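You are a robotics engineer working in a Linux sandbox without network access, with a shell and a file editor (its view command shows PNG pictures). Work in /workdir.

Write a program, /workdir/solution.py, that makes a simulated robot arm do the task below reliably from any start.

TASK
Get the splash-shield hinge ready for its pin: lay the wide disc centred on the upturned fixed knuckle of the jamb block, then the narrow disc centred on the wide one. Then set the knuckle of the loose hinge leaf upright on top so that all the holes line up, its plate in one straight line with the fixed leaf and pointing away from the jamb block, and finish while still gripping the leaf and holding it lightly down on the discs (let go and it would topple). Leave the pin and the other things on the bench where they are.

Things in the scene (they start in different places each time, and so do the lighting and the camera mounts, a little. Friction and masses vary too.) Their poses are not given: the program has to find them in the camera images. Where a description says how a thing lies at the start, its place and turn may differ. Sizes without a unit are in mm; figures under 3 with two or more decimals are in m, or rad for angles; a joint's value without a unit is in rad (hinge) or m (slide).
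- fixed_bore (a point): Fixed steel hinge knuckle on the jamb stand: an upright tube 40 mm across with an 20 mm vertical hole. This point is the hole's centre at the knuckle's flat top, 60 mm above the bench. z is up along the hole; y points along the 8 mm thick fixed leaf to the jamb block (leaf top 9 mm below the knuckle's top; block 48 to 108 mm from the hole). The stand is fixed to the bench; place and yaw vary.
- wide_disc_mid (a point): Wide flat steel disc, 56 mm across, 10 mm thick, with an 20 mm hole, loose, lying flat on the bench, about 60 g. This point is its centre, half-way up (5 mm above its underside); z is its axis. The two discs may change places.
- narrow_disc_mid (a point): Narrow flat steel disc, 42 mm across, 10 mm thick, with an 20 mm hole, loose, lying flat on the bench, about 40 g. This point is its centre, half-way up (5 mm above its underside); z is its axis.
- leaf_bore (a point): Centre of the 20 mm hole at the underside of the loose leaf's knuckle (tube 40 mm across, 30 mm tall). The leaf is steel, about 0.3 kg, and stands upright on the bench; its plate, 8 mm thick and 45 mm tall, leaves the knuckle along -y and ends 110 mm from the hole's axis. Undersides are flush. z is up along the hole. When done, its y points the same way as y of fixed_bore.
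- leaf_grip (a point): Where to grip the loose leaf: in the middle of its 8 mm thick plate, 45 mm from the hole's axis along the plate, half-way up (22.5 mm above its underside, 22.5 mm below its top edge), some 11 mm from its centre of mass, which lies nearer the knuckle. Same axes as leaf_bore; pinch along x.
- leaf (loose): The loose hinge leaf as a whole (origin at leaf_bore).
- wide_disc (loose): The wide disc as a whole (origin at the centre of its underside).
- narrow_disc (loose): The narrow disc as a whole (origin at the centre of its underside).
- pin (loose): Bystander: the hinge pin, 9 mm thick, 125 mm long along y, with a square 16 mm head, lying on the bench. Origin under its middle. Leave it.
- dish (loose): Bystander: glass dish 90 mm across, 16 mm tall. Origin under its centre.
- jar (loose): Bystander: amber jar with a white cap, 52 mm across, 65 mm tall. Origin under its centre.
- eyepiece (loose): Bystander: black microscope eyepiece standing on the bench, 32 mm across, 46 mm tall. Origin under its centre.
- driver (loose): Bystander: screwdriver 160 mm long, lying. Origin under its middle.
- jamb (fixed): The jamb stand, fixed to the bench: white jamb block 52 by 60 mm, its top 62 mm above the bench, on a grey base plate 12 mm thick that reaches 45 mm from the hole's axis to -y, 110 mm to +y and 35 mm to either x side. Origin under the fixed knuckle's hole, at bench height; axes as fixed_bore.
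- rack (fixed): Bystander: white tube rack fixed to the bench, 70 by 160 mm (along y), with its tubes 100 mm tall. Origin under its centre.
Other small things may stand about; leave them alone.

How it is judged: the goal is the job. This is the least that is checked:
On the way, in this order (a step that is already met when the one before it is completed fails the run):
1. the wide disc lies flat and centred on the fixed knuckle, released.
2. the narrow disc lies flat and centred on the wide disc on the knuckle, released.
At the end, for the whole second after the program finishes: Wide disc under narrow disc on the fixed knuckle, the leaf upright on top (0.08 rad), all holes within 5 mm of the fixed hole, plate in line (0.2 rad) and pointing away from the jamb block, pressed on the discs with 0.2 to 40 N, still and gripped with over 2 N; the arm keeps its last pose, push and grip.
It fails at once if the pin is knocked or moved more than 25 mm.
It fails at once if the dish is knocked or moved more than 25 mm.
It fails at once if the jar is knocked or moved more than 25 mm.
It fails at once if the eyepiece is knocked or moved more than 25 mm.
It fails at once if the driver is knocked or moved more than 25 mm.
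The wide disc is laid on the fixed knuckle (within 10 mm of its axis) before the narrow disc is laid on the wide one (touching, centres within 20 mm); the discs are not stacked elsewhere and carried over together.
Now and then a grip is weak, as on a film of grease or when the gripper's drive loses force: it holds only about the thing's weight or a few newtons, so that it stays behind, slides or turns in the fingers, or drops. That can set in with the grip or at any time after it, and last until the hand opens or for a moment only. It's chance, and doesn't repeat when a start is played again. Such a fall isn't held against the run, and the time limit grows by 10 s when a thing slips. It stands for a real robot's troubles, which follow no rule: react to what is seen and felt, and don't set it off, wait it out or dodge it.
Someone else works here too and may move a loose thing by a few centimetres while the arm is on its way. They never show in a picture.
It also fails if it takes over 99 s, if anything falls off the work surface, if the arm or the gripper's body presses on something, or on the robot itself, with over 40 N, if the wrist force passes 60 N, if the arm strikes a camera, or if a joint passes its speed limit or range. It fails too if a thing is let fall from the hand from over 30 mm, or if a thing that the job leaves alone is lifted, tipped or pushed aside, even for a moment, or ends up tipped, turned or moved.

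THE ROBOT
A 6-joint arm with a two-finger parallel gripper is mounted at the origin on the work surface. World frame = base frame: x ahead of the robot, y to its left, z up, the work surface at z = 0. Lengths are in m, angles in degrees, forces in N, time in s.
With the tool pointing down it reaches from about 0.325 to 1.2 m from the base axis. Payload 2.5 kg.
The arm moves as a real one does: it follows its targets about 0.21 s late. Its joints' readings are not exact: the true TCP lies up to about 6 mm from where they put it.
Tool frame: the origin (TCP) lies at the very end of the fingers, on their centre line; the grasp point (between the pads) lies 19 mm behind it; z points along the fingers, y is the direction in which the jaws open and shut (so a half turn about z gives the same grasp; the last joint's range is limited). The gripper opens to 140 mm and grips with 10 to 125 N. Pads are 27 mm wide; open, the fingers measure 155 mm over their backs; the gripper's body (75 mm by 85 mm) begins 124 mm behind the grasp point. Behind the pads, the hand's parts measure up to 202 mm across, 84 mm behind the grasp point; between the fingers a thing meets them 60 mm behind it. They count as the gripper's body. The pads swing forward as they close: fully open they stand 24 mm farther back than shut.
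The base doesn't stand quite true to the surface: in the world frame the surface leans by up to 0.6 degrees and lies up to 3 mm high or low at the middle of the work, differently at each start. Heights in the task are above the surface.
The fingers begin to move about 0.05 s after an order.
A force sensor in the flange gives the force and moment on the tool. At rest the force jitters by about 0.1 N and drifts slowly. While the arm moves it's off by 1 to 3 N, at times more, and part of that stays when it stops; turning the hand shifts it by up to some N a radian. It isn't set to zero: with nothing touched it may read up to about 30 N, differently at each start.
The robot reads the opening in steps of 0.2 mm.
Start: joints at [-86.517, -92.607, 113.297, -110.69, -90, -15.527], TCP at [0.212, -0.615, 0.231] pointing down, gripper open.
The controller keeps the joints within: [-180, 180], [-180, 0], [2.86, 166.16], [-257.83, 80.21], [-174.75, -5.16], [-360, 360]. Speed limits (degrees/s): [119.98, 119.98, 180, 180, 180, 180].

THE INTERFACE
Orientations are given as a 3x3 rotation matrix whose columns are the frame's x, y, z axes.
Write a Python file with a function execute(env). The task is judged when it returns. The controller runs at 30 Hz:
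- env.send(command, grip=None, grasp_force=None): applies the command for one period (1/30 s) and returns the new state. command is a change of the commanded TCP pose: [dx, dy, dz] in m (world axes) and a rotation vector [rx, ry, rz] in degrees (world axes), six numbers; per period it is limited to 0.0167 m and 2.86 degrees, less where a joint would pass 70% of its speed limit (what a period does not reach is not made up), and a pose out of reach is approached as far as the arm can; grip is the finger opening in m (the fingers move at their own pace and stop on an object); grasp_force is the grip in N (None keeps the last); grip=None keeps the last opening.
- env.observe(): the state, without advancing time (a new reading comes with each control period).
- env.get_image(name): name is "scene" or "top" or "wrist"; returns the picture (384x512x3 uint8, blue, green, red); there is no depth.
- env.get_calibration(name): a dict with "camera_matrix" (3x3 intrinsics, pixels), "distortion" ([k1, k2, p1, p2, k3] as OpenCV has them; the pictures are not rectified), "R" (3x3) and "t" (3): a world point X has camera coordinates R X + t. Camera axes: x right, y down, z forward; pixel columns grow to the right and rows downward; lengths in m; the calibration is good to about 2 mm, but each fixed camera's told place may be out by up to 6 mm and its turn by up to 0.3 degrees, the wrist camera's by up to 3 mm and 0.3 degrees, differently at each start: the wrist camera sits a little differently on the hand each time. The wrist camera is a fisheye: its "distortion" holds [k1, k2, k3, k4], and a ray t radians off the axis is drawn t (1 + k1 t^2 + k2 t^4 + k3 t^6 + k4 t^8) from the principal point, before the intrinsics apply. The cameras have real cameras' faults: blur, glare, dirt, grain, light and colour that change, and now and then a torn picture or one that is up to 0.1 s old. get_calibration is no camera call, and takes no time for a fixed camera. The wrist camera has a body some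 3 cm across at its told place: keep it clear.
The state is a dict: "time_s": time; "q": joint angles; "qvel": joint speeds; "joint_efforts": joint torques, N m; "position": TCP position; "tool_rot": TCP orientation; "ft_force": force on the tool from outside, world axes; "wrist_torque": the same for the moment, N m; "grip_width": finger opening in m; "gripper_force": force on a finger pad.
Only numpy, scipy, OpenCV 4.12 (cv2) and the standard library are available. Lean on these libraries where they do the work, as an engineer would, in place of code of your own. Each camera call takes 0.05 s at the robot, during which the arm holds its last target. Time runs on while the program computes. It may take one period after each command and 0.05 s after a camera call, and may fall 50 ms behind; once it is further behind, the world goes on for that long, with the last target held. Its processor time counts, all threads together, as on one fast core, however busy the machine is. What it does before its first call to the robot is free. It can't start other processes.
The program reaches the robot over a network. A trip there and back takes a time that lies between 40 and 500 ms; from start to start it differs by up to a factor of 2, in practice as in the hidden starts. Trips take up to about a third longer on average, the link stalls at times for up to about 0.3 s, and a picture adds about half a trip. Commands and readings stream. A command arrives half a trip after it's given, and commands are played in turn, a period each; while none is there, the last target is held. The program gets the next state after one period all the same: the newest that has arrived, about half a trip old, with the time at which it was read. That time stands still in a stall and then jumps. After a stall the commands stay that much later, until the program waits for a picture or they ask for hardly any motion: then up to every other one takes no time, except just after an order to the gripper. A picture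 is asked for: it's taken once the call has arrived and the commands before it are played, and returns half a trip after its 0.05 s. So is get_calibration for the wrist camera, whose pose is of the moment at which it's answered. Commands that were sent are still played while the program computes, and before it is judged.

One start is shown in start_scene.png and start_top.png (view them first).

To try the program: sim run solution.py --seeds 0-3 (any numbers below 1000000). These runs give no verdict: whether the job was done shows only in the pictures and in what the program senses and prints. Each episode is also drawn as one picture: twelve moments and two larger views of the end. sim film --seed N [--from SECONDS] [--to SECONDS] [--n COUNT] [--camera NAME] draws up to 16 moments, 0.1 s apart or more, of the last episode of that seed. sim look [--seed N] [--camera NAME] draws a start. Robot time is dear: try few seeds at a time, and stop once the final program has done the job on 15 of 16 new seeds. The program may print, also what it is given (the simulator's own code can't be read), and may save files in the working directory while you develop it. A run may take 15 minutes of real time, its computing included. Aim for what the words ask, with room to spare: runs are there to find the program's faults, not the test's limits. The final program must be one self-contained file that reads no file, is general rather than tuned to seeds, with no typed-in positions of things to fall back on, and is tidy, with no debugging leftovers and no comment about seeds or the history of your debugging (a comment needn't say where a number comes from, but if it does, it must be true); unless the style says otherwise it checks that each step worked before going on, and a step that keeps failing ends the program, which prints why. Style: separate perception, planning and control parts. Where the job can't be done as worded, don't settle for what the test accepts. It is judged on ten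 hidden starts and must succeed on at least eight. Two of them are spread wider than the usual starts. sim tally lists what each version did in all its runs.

View /workdir/start_scene.png

View /workdir/start_top.png

```bash
cd /workdir; ls -la; sim --help; sim run --help; sim film --help; sim look --help; nproc; python3 -V
```

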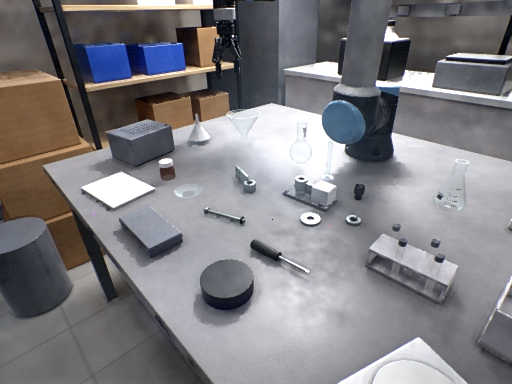

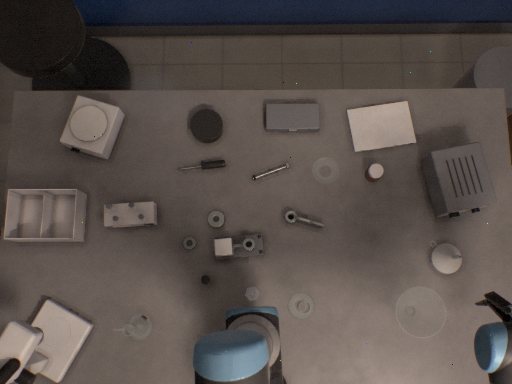

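```text
total 560
drwxr-xr-x  3 agent agent   4096 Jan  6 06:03 .
drwxr-xr-x 23 root  root    4096 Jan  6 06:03 ..
drwxr-xr-x  2 agent agent   4096 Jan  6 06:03 pics
-rw-r--r--  1 agent agent 280597 Jan  1  1970 start_scene.png
-rw-r--r--  1 agent agent 275237 Jan  1  1970 start_top.png
usage: sim [-h] {run,look,film,tally} ...

positional arguments:
  {run,look,film,tally}

options:
  -h, --help            show this help message and exit
usage: sim run [-h] [--seeds SEEDS] [--film] program

positional arguments:
  program

options:
  -h, --help     show this help message and exit
  --seeds SEEDS
  --film
usage: sim film [-h] [--seed SEED] [--from START] [--to STOP] [--n N]
                [--camera CAMERA]

options:
  -h, --help       show this help message and exit
  --seed SEED
  --from START
  --to STOP
  --n N
  --camera CAMERA
usage: sim look [-h] [--seed SEED] [--camera CAMERA]

options:
  -h, --help       show this help message and exit
  --seed SEED
  --camera CAMERA
4
Python 3.13.15
```

```bash
cd /workdir; for s in 0 1 2 3 4 5; do sim look --seed $s --camera top; done; sim look --seed 0 --camera wrist; sim look --seed 0; ls pics; sim tally; python3 -c "import cv2,scipy,numpy;print(cv2.__version__,scipy.__version__,numpy.__version__)"; python3 -c "import matplotlib"
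```

```text
picture: /workdir/pics/look_1.png
picture: /workdir/pics/look_2.png
picture: /workdir/pics/look_3.png
picture: /workdir/pics/look_4.png
picture: /workdir/pics/look_5.png
picture: /workdir/pics/look_6.png
picture: /workdir/pics/look_7.png
picture: /workdir/pics/look_8.png
look_1.png
look_2.png
look_3.png
look_4.png
look_5.png
look_6.png
look_7.png
look_8.png
no runs yet
4.12.0 1.16.1 2.3.5
Traceback (most recent call last):
  File "<string>", line 1, in <module>
    import matplotlib
ModuleNotFoundError: No module named 'matplotlib'
```

```bash
cd /workdir; python3 -c "
import cv2,numpy as np
ims=[cv2.imread(f'pics/look_{i}.png') for i in range(1,9)]
print([i.shape for i in ims])
cv2.imwrite('m.png',np.vstack([np.hstack(ims[i:i+2]) for i in (0,2,4,6)]))
"
```

View /workdir/m.png

```text
[(384, 512, 3), (384, 512, 3), (384, 512, 3), (384, 512, 3), (384, 512, 3), (384, 512, 3), (384, 512, 3), (384, 512, 3)]
```

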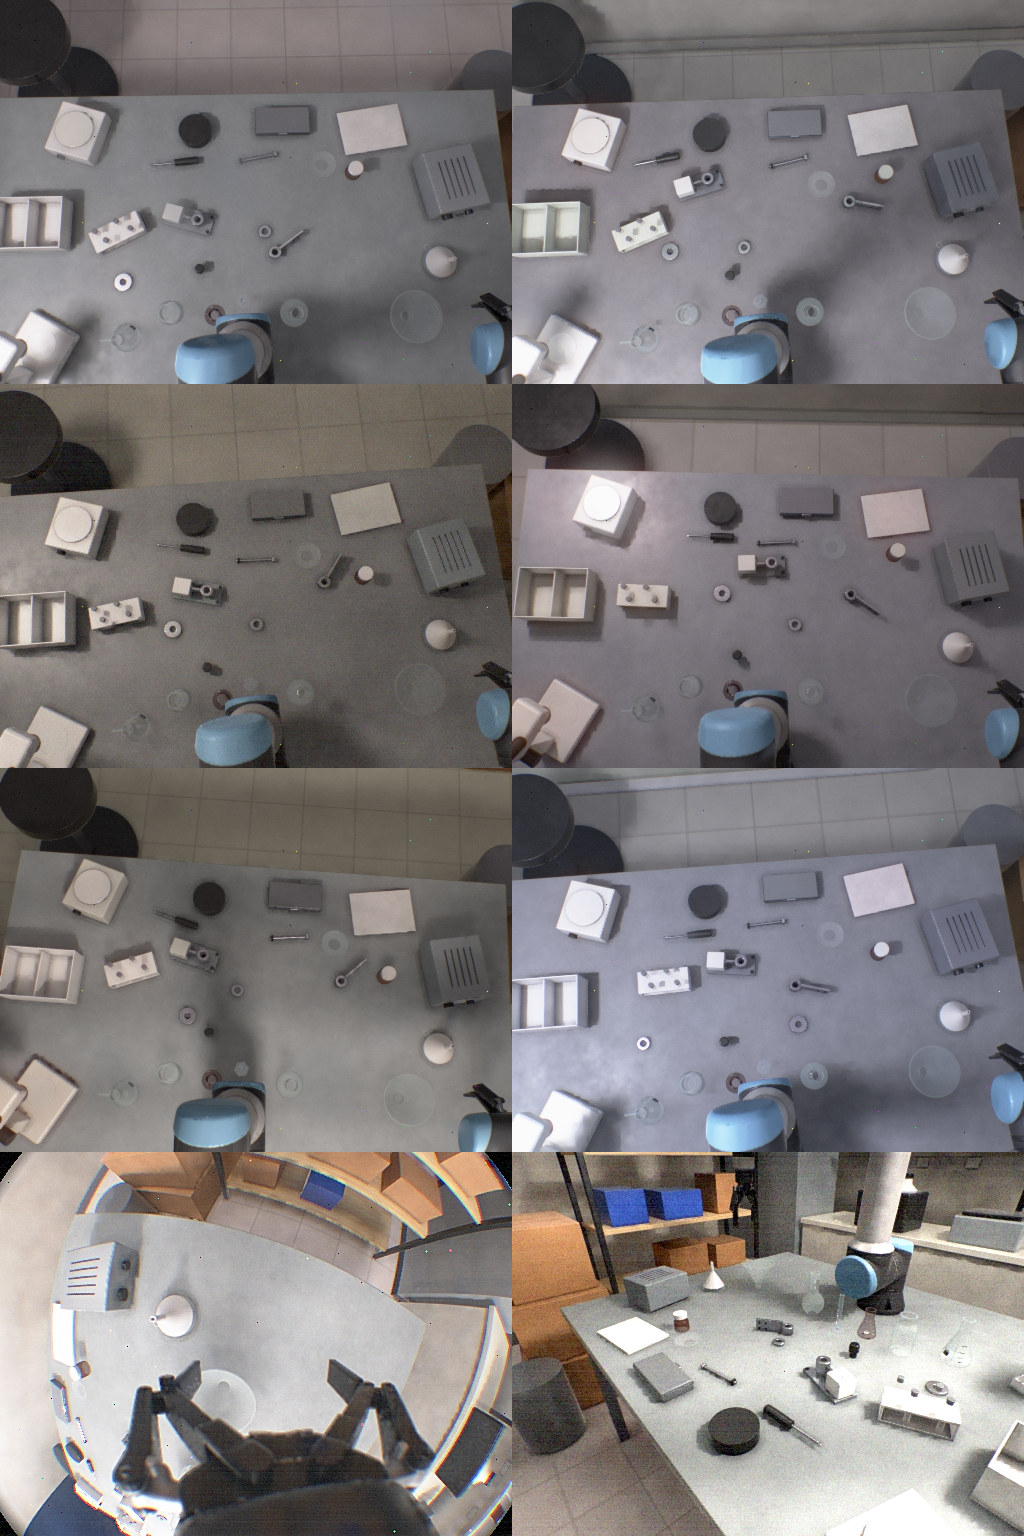

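```bash
mkdir -p /workdir/dev/d && cd /workdir && cat > dev/probe.py <<'E'
import numpy as np, cv2, pickle, time
from scipy.spatial.transform import Rotation as Ro
def execute(env):
    np.set_printoptions(precision=4,suppress=True)
    s=env.observe(); print(s)
    D=[]
    def snap(n):
        t0=env.observe()['time_s']
        im=env.get_image(n); c=env.get_calibration(n); s=env.observe()
        D.append((n,im,c,s)); print(n,t0,s['time_s'])
        return c
    for n in ('top','top','top','scene','scene','wrist'):
        c=snap(n)
        print(c)
    P=np.array(s['position']);R=np.array(s['tool_rot'])
    def move(p,Rn,v=0.3,grip=None):
        nonlocal P,R
        p=np.array(p);rv=Ro.from_matrix(Rn@R.T).as_rotvec(degrees=True)
        n=int(30*max(np.linalg.norm(p-P)/v,np.linalg.norm(rv)/45,0.3)*1.3)
        u=np.diff((1-np.cos(np.linspace(0,np.pi,n+1)))/2)
        for k in u: env.send(list((p-P)*k)+list(rv*k),grip=grip)
        P,R=p,Rn
        for i in range(25):
            s=env.send([0]*6)
            if i%4==0: print('  ',round(s['time_s'],3),np.array(s['position'])-P,np.array(s['ft_force']),s['grip_width'])
        print(s['q'])
    def down(y):
        a=np.radians(y); return np.array([[np.cos(a),np.sin(a),0],[np.sin(a),-np.cos(a),0],[0,0,-1]])
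    y0=np.degrees(np.arctan2(R[1,0],R[0,0])); print('yaw',y0)
    move([0.3,-0.55,0.3],R)
    R0=R
    Rn=down(round((y0+70)/90)*90)
    move([0.55,-0.2,0.25],Rn); snap('wrist')
    move([0.55,0.0,0.25],Rn); snap('wrist')
    move([0.55,0.2,0.2],Rn); snap('wrist')
    move([0.55,0.1,0.13],Rn,grip=0.08); snap('wrist')
    move([0.55,-0.05,0.13],Rn,grip=0.04); snap('wrist')
    move([0.5,-0.15,0.13],Rn,grip=0.0); snap('wrist');snap('top');snap('scene')
    pickle.dump(D,open('dev/d/probe_%d.pk'%(int(D[0][1].sum())%10000),'wb'))
E
time sim run dev/probe.py --seeds 0; ls dev/d
```

```text
seed 0: ran (15.49 s)
  peaks (forces smoothed over 0.04 s; joint_speed as a share of its limit): {'wrist_N': 2.1, 'joint_speed': 0.3}
  printed:
    {'time_s': 0.0, 'q': array([ -86.517 ,  -92.6074,  113.2974, -110.6896,  -90.0003,  -15.5281]), 'qvel': array([ 0.0929, -0.0542, -0.1685, -0.0878, -0.1418,  0.0056]), 'joint_efforts': array([ -0.17  , -39.9971, -44.8456,  -4.3099,  -0.0141,   0.0081]), 'position': array([ 0.2117, -0.6146,  0.2312]), 'tool_rot': array([[ 0.3258, -0.9455, -0.    ],
           [-0.9455, -0.3258,  0.    ],
           [-0.    ,  0.    , -1.    ]]), 'ft_force': array([  6.6297,  12.2062, -20.4112]), 'wrist_torque': array([ 0.4114, -0.0333,  0.1148]), 'gripper_force': 0.0, 'grip_width': 0.14012}
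    top 0.0 0.1083
    {'camera_matrix': array([[487.44,   0.  , 253.5 ],
           [  0.  , 487.44, 199.82],
           [  0.  ,   0.  ,   1.  ]]), 'distortion': array([0.0073, 0.    , 0.    , 0.    , 0.    ]), 'R': array([[-0.0209, -0.9998, -0.0078],
           [-0.9778,  0.0221, -0.2082],
           [ 0.2083,  0.0033, -0.9781]]), 't': array([-0.006 ,  0.6165,  1.4673])}
    top 0.1083 0.25
    {'camera_matrix': array([[487.44,   0.  , 253.5 ],
           [  0.  , 487.44, 199.82],
           [  0.  ,   0.  ,   1.  ]]), 'distortion': array([0.0073, 0.    , 0.    , 0.    , 0.    ]), 'R': array([[-0.0209, -0.9998, -0.0078],
           [-0.9778,  0.0221, -0.2082],
           [ 0.2083,  0.0033, -0.9781]]), 't': array([-0.006 ,  0.6165,  1.4673])}
    top 0.25 0.4
    {'camera_matrix': array([[487.44,   0.  , 253.5 ],
           [  0.  , 487.44, 199.82],
           [  0.  ,   0.  ,   1.  ]]), 'distortion': array([0.0073, 0.    , 0.    , 0.    , 0.    ]), 'R': array([[-0.0209, -0.9998, -0.0078],
           [-0.9778,  0.0221, -0.2082],
           [ 0.2083,  0.0033, -0.9781]]), 't': array([-0.006 ,  0.6165,  1.4673])}
    scene 0.4 0.5417
    {'camera_matrix': array([[312.04 ,   0.   , 257.044],
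           [  0.   , 311.728, 192.276],
           [  0.   ,   0.   ,   1.   ]]), 'distortion': array([-0.0533,  0.0613,  0.0001,  0.0002, -0.0203]), 'R': array([[-0.7464,  0.6654,  0.0125],
           [ 0.3407,  0.3982, -0.8517],
           [-0.5717, -0.6314, -0.5239]]), 't': array([ 0.4512, -0.1526,  1.2812])}
    scene 0.5417 0.6833
    {'camera_matrix': array([[312.04 ,   0.   , 257.044],
           [  0.   , 311.728, 192.276],
           [  0.   ,   0.   ,   1.   ]]), 'distortion': array([-0.0533,  0.0613,  0.0001,  0.0002, -0.0203]), 'R': array([[-0.7464,  0.6654,  0.0125],
           [ 0.3407,  0.3982, -0.8517],
           [-0.5717, -0.6314, -0.5239]]), 't': array([ 0.4512, -0.1526,  1.2812])}
    wrist 0.6833 0.9
    {'camera_matrix': array([[198.8   ,   0.    , 252.8984],
           [  0.    , 198.8064, 193.9704],
           [  0.    ,   0.    ,   1.    ]]), 'distortion': array([-0.0245, -0.0006,  0.0028, -0.0015]), 'R': array([[-0.9454, -0.326 ,  0.0002],
           [-0.319 ,  0.9253,  0.2049],
           [-0.067 ,  0.1936, -0.9788]]), 't': array([0.0124, 0.6114, 0.5921])}
    yaw -70.98885994695137
       1.458 [-0.0342 -0.0262 -0.0271] [  7.1994  12.1465 -21.1278] 0.14012
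       1.592 [-0.0124 -0.0102 -0.0097] [  7.3772  14.1298 -19.4084] 0.14012
       1.725 [-0.0036 -0.0032 -0.0027] [  6.7258  13.2273 -21.0511] 0.14012
       1.867 [-0.0009 -0.0008 -0.0007] [  6.6974  12.604  -20.8592] 0.14012
       2.0 [-0.0002 -0.0002 -0.0002] [  6.7577  12.6247 -21.1168] 0.14012
       2.133 [-0.0001 -0.0001 -0.    ] [  6.5956  12.8604 -21.6524] 0.14012
       2.258 [-0. -0. -0.] [  6.4684  12.9091 -21.7934] 0.14012
    [ -77.5165  -96.9677  110.0318 -103.0645  -90.0005   -6.5268]
       4.333 [-0.0091 -0.0132  0.0019] [ -1.4355   9.6324 -21.0017] 0.14012
       4.467 [-0.0031 -0.0045  0.0006] [ -0.6689   9.5236 -20.753 ] 0.14012
       4.6 [-0.0009 -0.0013  0.0002] [ -1.1404   9.1609 -20.6632] 0.14012
       4.733 [-0.0003 -0.0004  0.0001] [ -1.5206   8.7079 -20.5976] 0.14012
       4.858 [-0.0001 -0.0001  0.    ] [ -1.783    8.6345 -21.0054] 0.14012
       4.992 [-0. -0.  0.] [ -1.5698   8.5033 -20.8487] 0.14012
       5.125 [ 0. -0.  0.] [ -2.1288   8.7023 -20.978 ] 0.14012
    [ -37.2812  -99.8535  117.6516 -107.7992  -89.9995  -37.2782]
    wrist 5.125 5.3333
       6.242 [ 0.001  -0.0356  0.0001] [ -2.2595  10.3504 -20.8828] 0.14012
       6.367 [ 0.0005 -0.0134  0.0001] [ -1.2316   9.8039 -20.7769] 0.14012
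       6.5 [ 0.0002 -0.0039  0.0001] [ -1.8563   9.1355 -20.5635] 0.14012
       6.642 [ 0.    -0.001  0.   ] [ -1.3047   8.9897 -20.4117] 0.14012
       6.767 [ 0.     -0.0003  0.    ] [ -1.4407   9.0888 -20.9483] 0.14012
       6.908 [ 0.     -0.0001  0.    ] [ -1.8517   9.5731 -20.9231] 0.14012
       7.033 [ 0. -0.  0.] [ -1.5212   8.9913 -20.9895] 0.14012
    [ -18.4458 -103.6334  120.5666 -106.9342  -89.9998  -18.446 ]
    wrist 7.0333 7.25
       8.142 [ 0.0011 -0.0379  0.0095] [ -2.0526   9.9797 -20.7125] 0.14012
       8.275 [ 0.0005 -0.0136  0.0033] [ -0.976   10.4135 -20.6301] 0.14012
       8.408 [ 0.0001 -0.004   0.001 ] [ -1.7317   9.3769 -20.7098] 0.14012
       8.542 [ 0.     -0.0011  0.0003] [ -0.7912   9.2951 -20.6824] 0.14012
       8.675 [ 0.     -0.0003  0.0001] [ -1.3651   8.591  -20.8929] 0.14012
       8.808 [-0.     -0.0001  0.    ] [ -1.1719   8.6366 -20.6724] 0.14012
       8.95 [ 0. -0.  0.] [ -1.4891   8.9022 -20.5991] 0.14012
    [   2.6839  -97.9602  121.4576 -113.4986  -89.9999    2.6844]
    wrist 8.95 9.1583
       9.683 [0.0011 0.0426 0.0298] [ -0.3199   8.2586 -21.0408] 0.08010400000000001
       9.825 [0.0005 0.0148 0.0101] [ -0.7262   7.5307 -21.8784] 0.08010400000000001
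       9.95 [0.0001 0.0047 0.0031] [ -1.386    8.2515 -21.0008] 0.08010400000000001
       10.092 [0.     0.0012 0.0008] [ -1.2272   9.609  -20.2976] 0.08010400000000001
       10.225 [0.     0.0003 0.0002] [ -1.0729   9.3712 -20.4689] 0.08010400000000001
       10.358 [-0.      0.0001  0.0001] [ -0.8142   8.7451 -20.2644] 0.08010400000000001
       10.492 [0. 0. 0.] [ -1.0451   8.9839 -20.6161] 0.08010400000000001
    [  -7.8284  -97.051   128.6186 -121.5684  -90.0004   -7.8272]
    wrist 10.4917 10.6917
       11.367 [0.0012 0.044  0.    ] [ -1.6014   7.0212 -20.1783] 0.039928000000000005
       11.492 [0.0008 0.0169 0.    ] [ -1.6634   7.9385 -21.7211] 0.039928000000000005
       11.633 [0.0003 0.0046 0.    ] [ -1.8045   8.0112 -19.7167] 0.039928000000000005
       11.758 [ 0.0001  0.0014 -0.    ] [ -1.1506   8.5157 -20.3196] 0.039928000000000005
       11.892 [0.     0.0004 0.    ] [ -0.0924   8.725  -21.214 ] 0.039928000000000005
       12.033 [0.     0.0001 0.    ] [ -0.3898   8.8078 -21.2031] 0.039928000000000005
       12.167 [0. 0. 0.] [ -0.5569   9.0314 -21.1307] 0.039928000000000005
    [ -23.5575  -97.7785  129.2306 -121.4528  -89.9996  -23.5558]
    wrist 12.1667 12.375
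       12.867 [0.024  0.0459 0.0001] [ -1.8564   8.4401 -20.7112] 0.0
       13.008 [0.0088 0.0159 0.0001] [ -1.1847   6.6477 -20.2755] 0.0
       13.142 [0.0027 0.0047 0.    ] [ -1.2516   7.6522 -20.6684] 0.0
       13.267 [0.0008 0.0014 0.    ] [ -1.8039   8.4318 -21.2056] 0.0
       13.4 [0.0002 0.0004 0.    ] [ -2.2025   8.8371 -20.5795] 0.0
       13.533 [0.0001 0.0001 0.    ] [ -2.103    9.4696 -20.681 ] 0.0
       13.667 [0. 0. 0.] [ -1.8529   9.1878 -20.6554] 0.0
    [ -36.1667 -101.1468  131.9046 -120.7592  -89.9999  -36.1653]
    wrist 13.6667 13.875
    top 13.875 14.025
    scene 14.025 14.1667
seed 0 drawn, picture: /workdir/pics/film_1_0.png
1 run
probe_7104.pk

real	0m45.869s
user	0m0.055s
sys	0m0.019s
```

```bash
cd /workdir; python3 -c "
import cv2,numpy as np,pickle
np.set_printoptions(precision=4,suppress=True)
D=pickle.load(open('dev/d/probe_7104.pk','rb'))
W=[d for d in D if d[0]=='wrist']
for n,im,c,s in W:
    C=-c['R'].T@c['t']; Rt=s['tool_rot']
    print(Rt.T@(C-s['position']),(Rt.T@c['R'].T).ravel())
ims=[cv2.resize(d[1],None,fx=1.75,fy=1.75,interpolation=cv2.INTER_CUBIC) for d in W[1:]]
cv2.imwrite('m.png',np.vstack([np.hstack(ims[i:i+2]) for i in (0,2,4)]))
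"
```

View /workdir/m.png

View /workdir/pics/film_1_0.png

```text
[ 0.0697 -0.0127 -0.2231] [ 0.0003 -0.9788 -0.2049  1.      0.0002  0.0003 -0.0002 -0.2049  0.9788]
[ 0.0697 -0.0127 -0.2231] [ 0.0003 -0.9788 -0.2049  1.      0.0002  0.0003 -0.0003 -0.2049  0.9788]
[ 0.0697 -0.0127 -0.2231] [ 0.0003 -0.9788 -0.2048  1.      0.0002  0.0003 -0.0003 -0.2048  0.9788]
[ 0.0697 -0.0127 -0.2231] [ 0.0003 -0.9788 -0.2049  1.      0.0002  0.0003 -0.0002 -0.2049  0.9788]
[ 0.0697 -0.0127 -0.2231] [ 0.0003 -0.9788 -0.2049  1.      0.0002  0.0003 -0.0002 -0.2049  0.9788]
[ 0.0697 -0.0127 -0.2231] [ 0.0003 -0.9788 -0.2049  1.      0.0002  0.0003 -0.0002 -0.2049  0.9788]
[ 0.0697 -0.0127 -0.2231] [ 0.0003 -0.9788 -0.2049  1.      0.0002  0.0003 -0.0002 -0.2049  0.9788]
```

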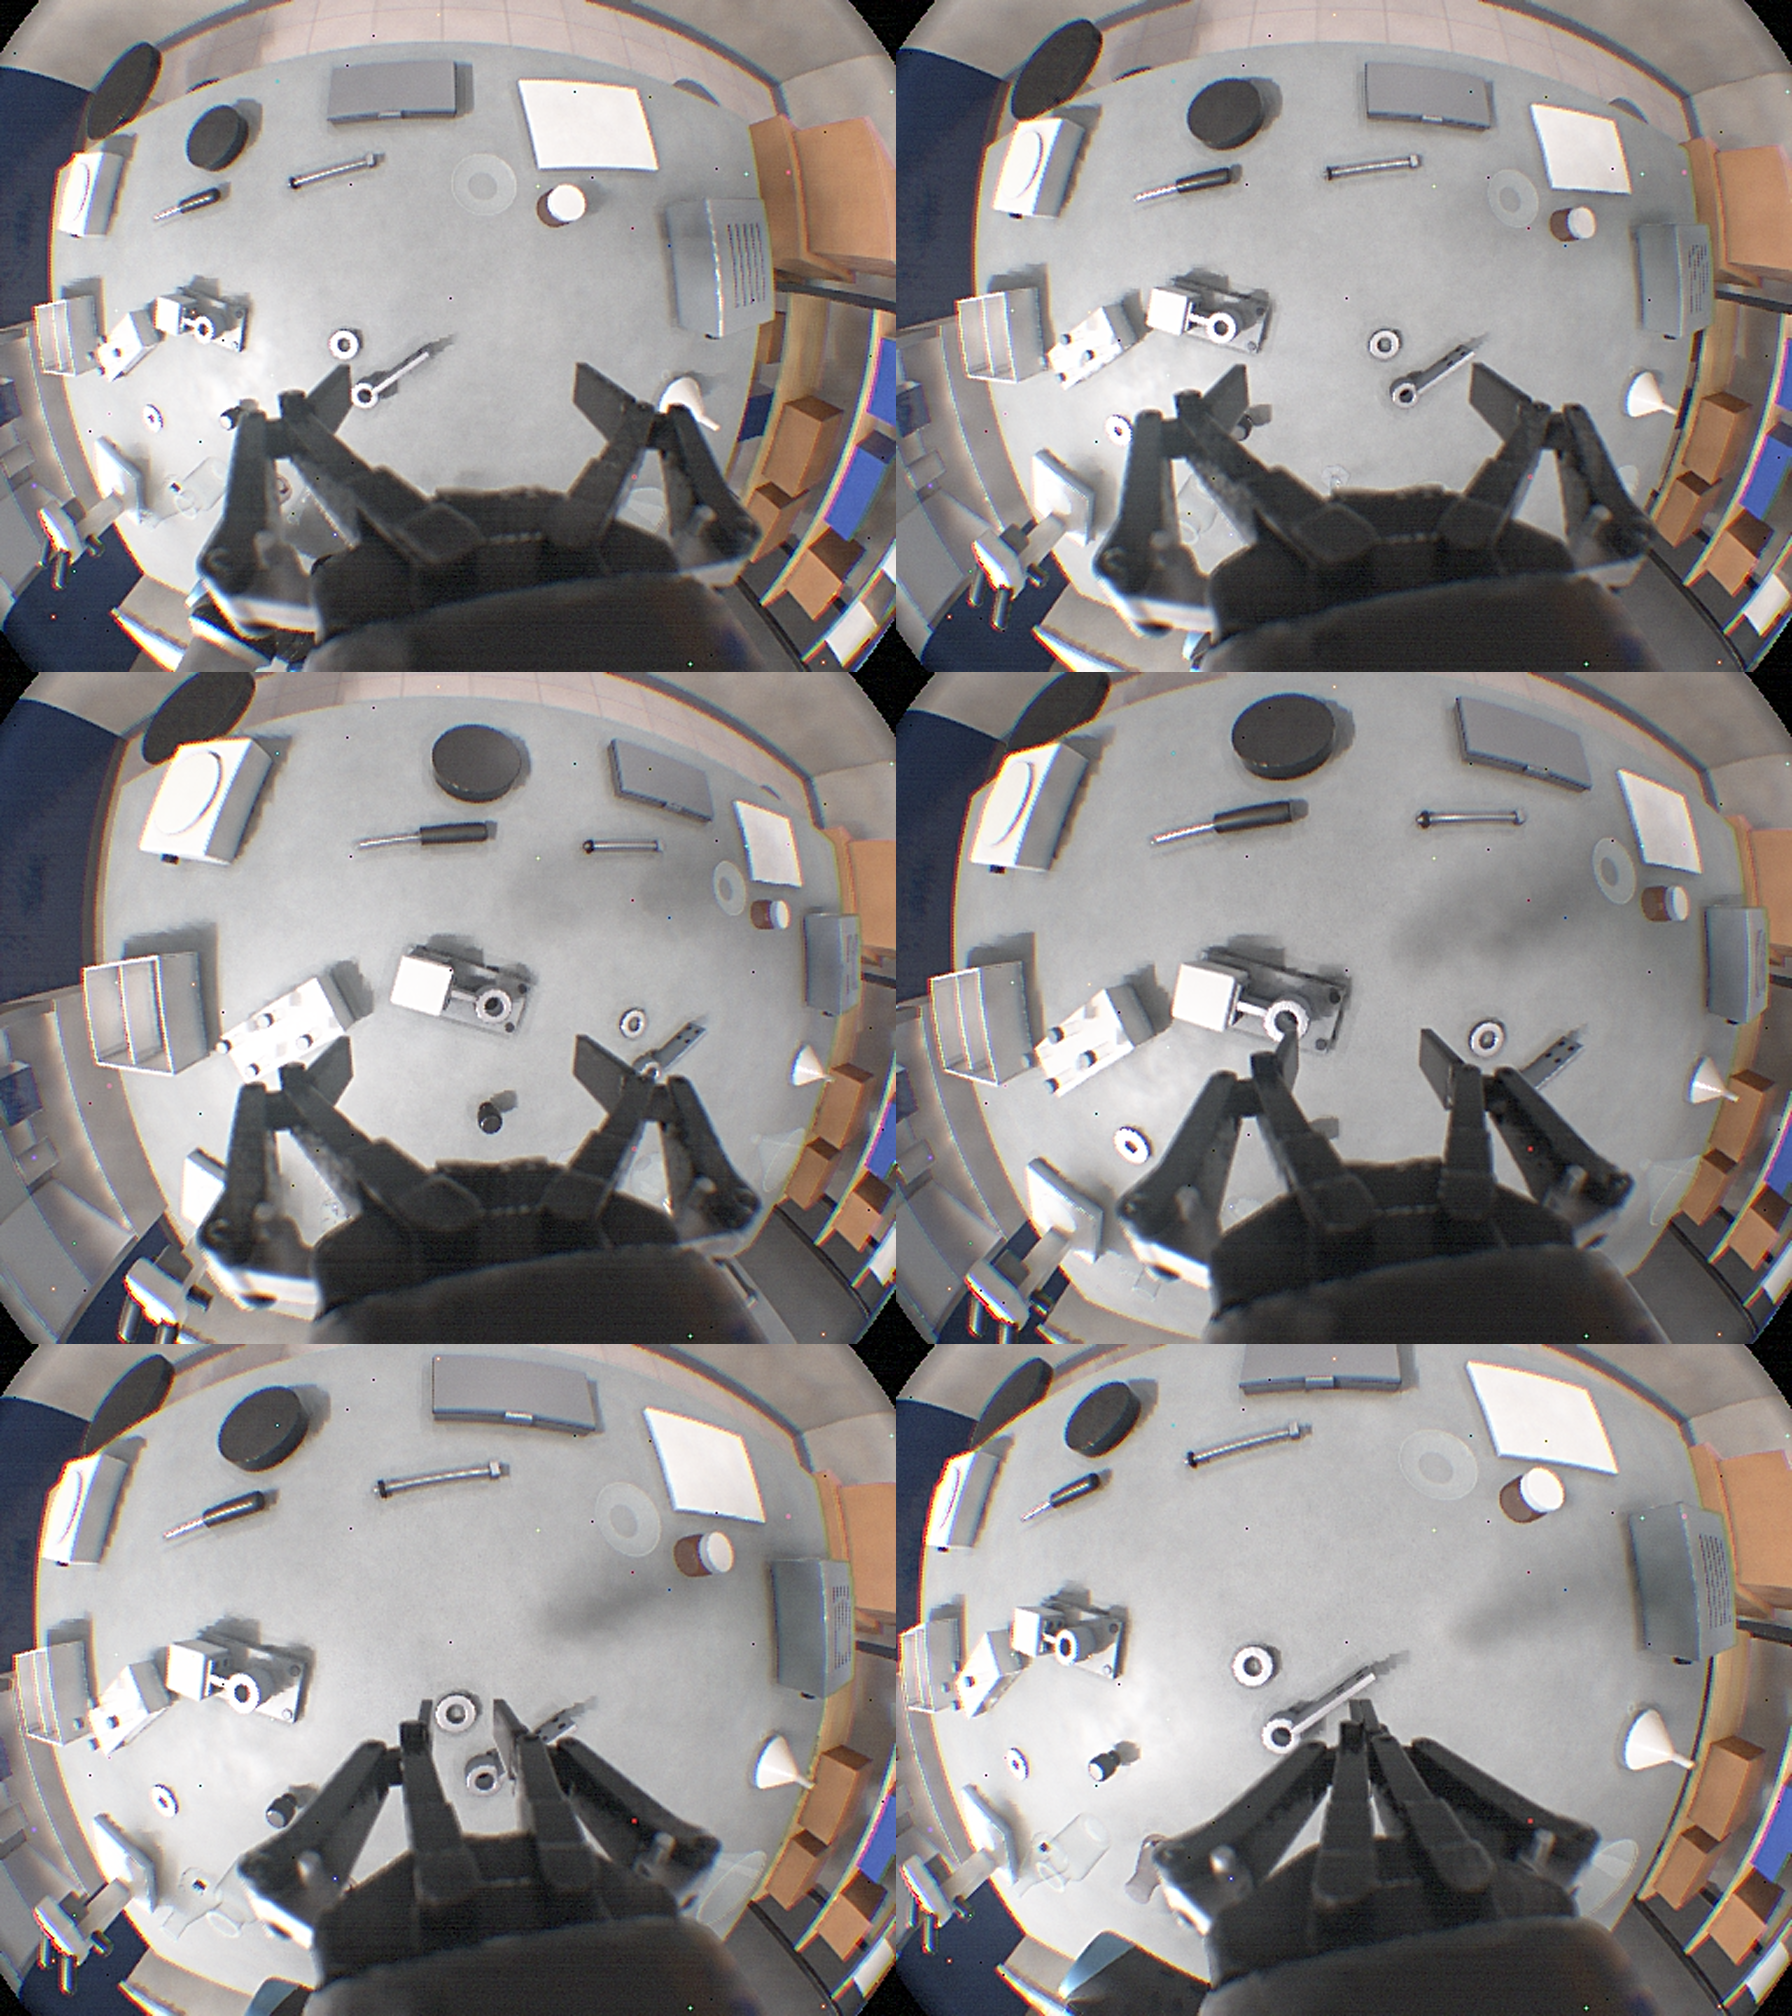

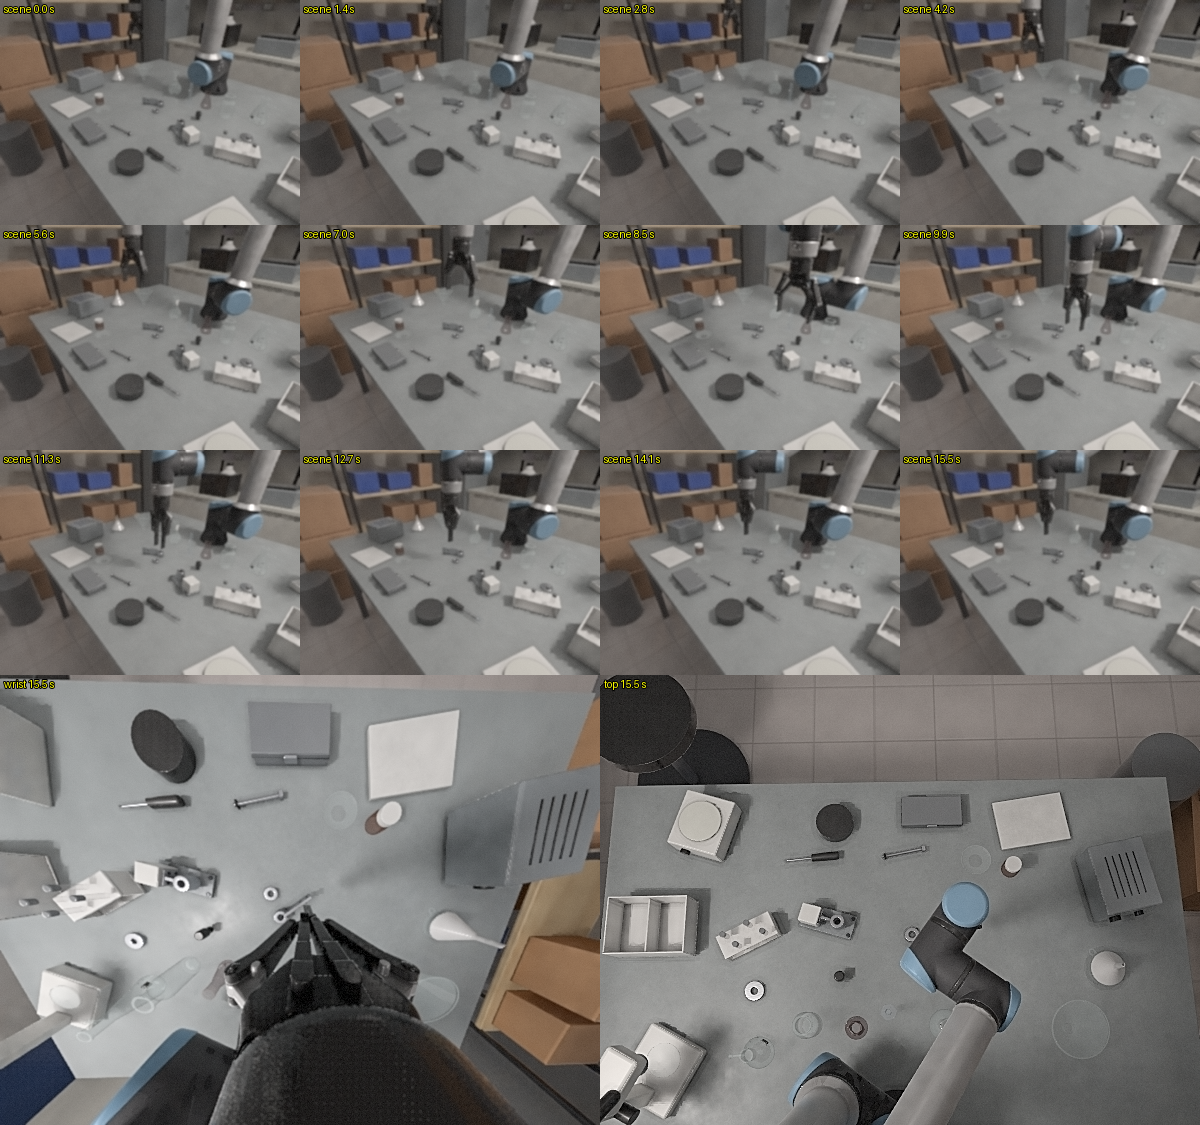

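```bash
cd /workdir; mkdir -p dev/top; time (for s in $(seq 0 47); do p=$(sim look --seed $s --camera top | awk '{print $2}'); mv $p dev/top/$s.png; done); python3 -c "
import cv2,numpy as np,pickle
ims=[cv2.resize(cv2.imread(f'dev/top/{i}.png')[120:330,70:420],None,fx=1.4,fy=1.4,interpolation=cv2.INTER_CUBIC) for i in range(6,30)]
cv2.imwrite('m.png',np.vstack([np.hstack(ims[i:i+4]) for i in range(0,24,4)]))
D=pickle.load(open('dev/d/probe_7104.pk','rb'))
W=[d[1] for d in D if d[0]=='wrist']
z=lambda im,x,y:cv2.resize(im[y-45:y+45,x-65:x+65],None,fx=6,fy=6,interpolation=cv2.INTER_CUBIC)
cv2.imwrite('m2.png',np.vstack([np.hstack([z(W[3],265,182),z(W[4],210,190)]),np.hstack([z(W[5],270,220),z(W[6],235,200)])]))
"
```

View /workdir/m.png

View /workdir/m2.png

```text

real	4m22.426s
user	0m2.285s
sys	0m1.360s
```

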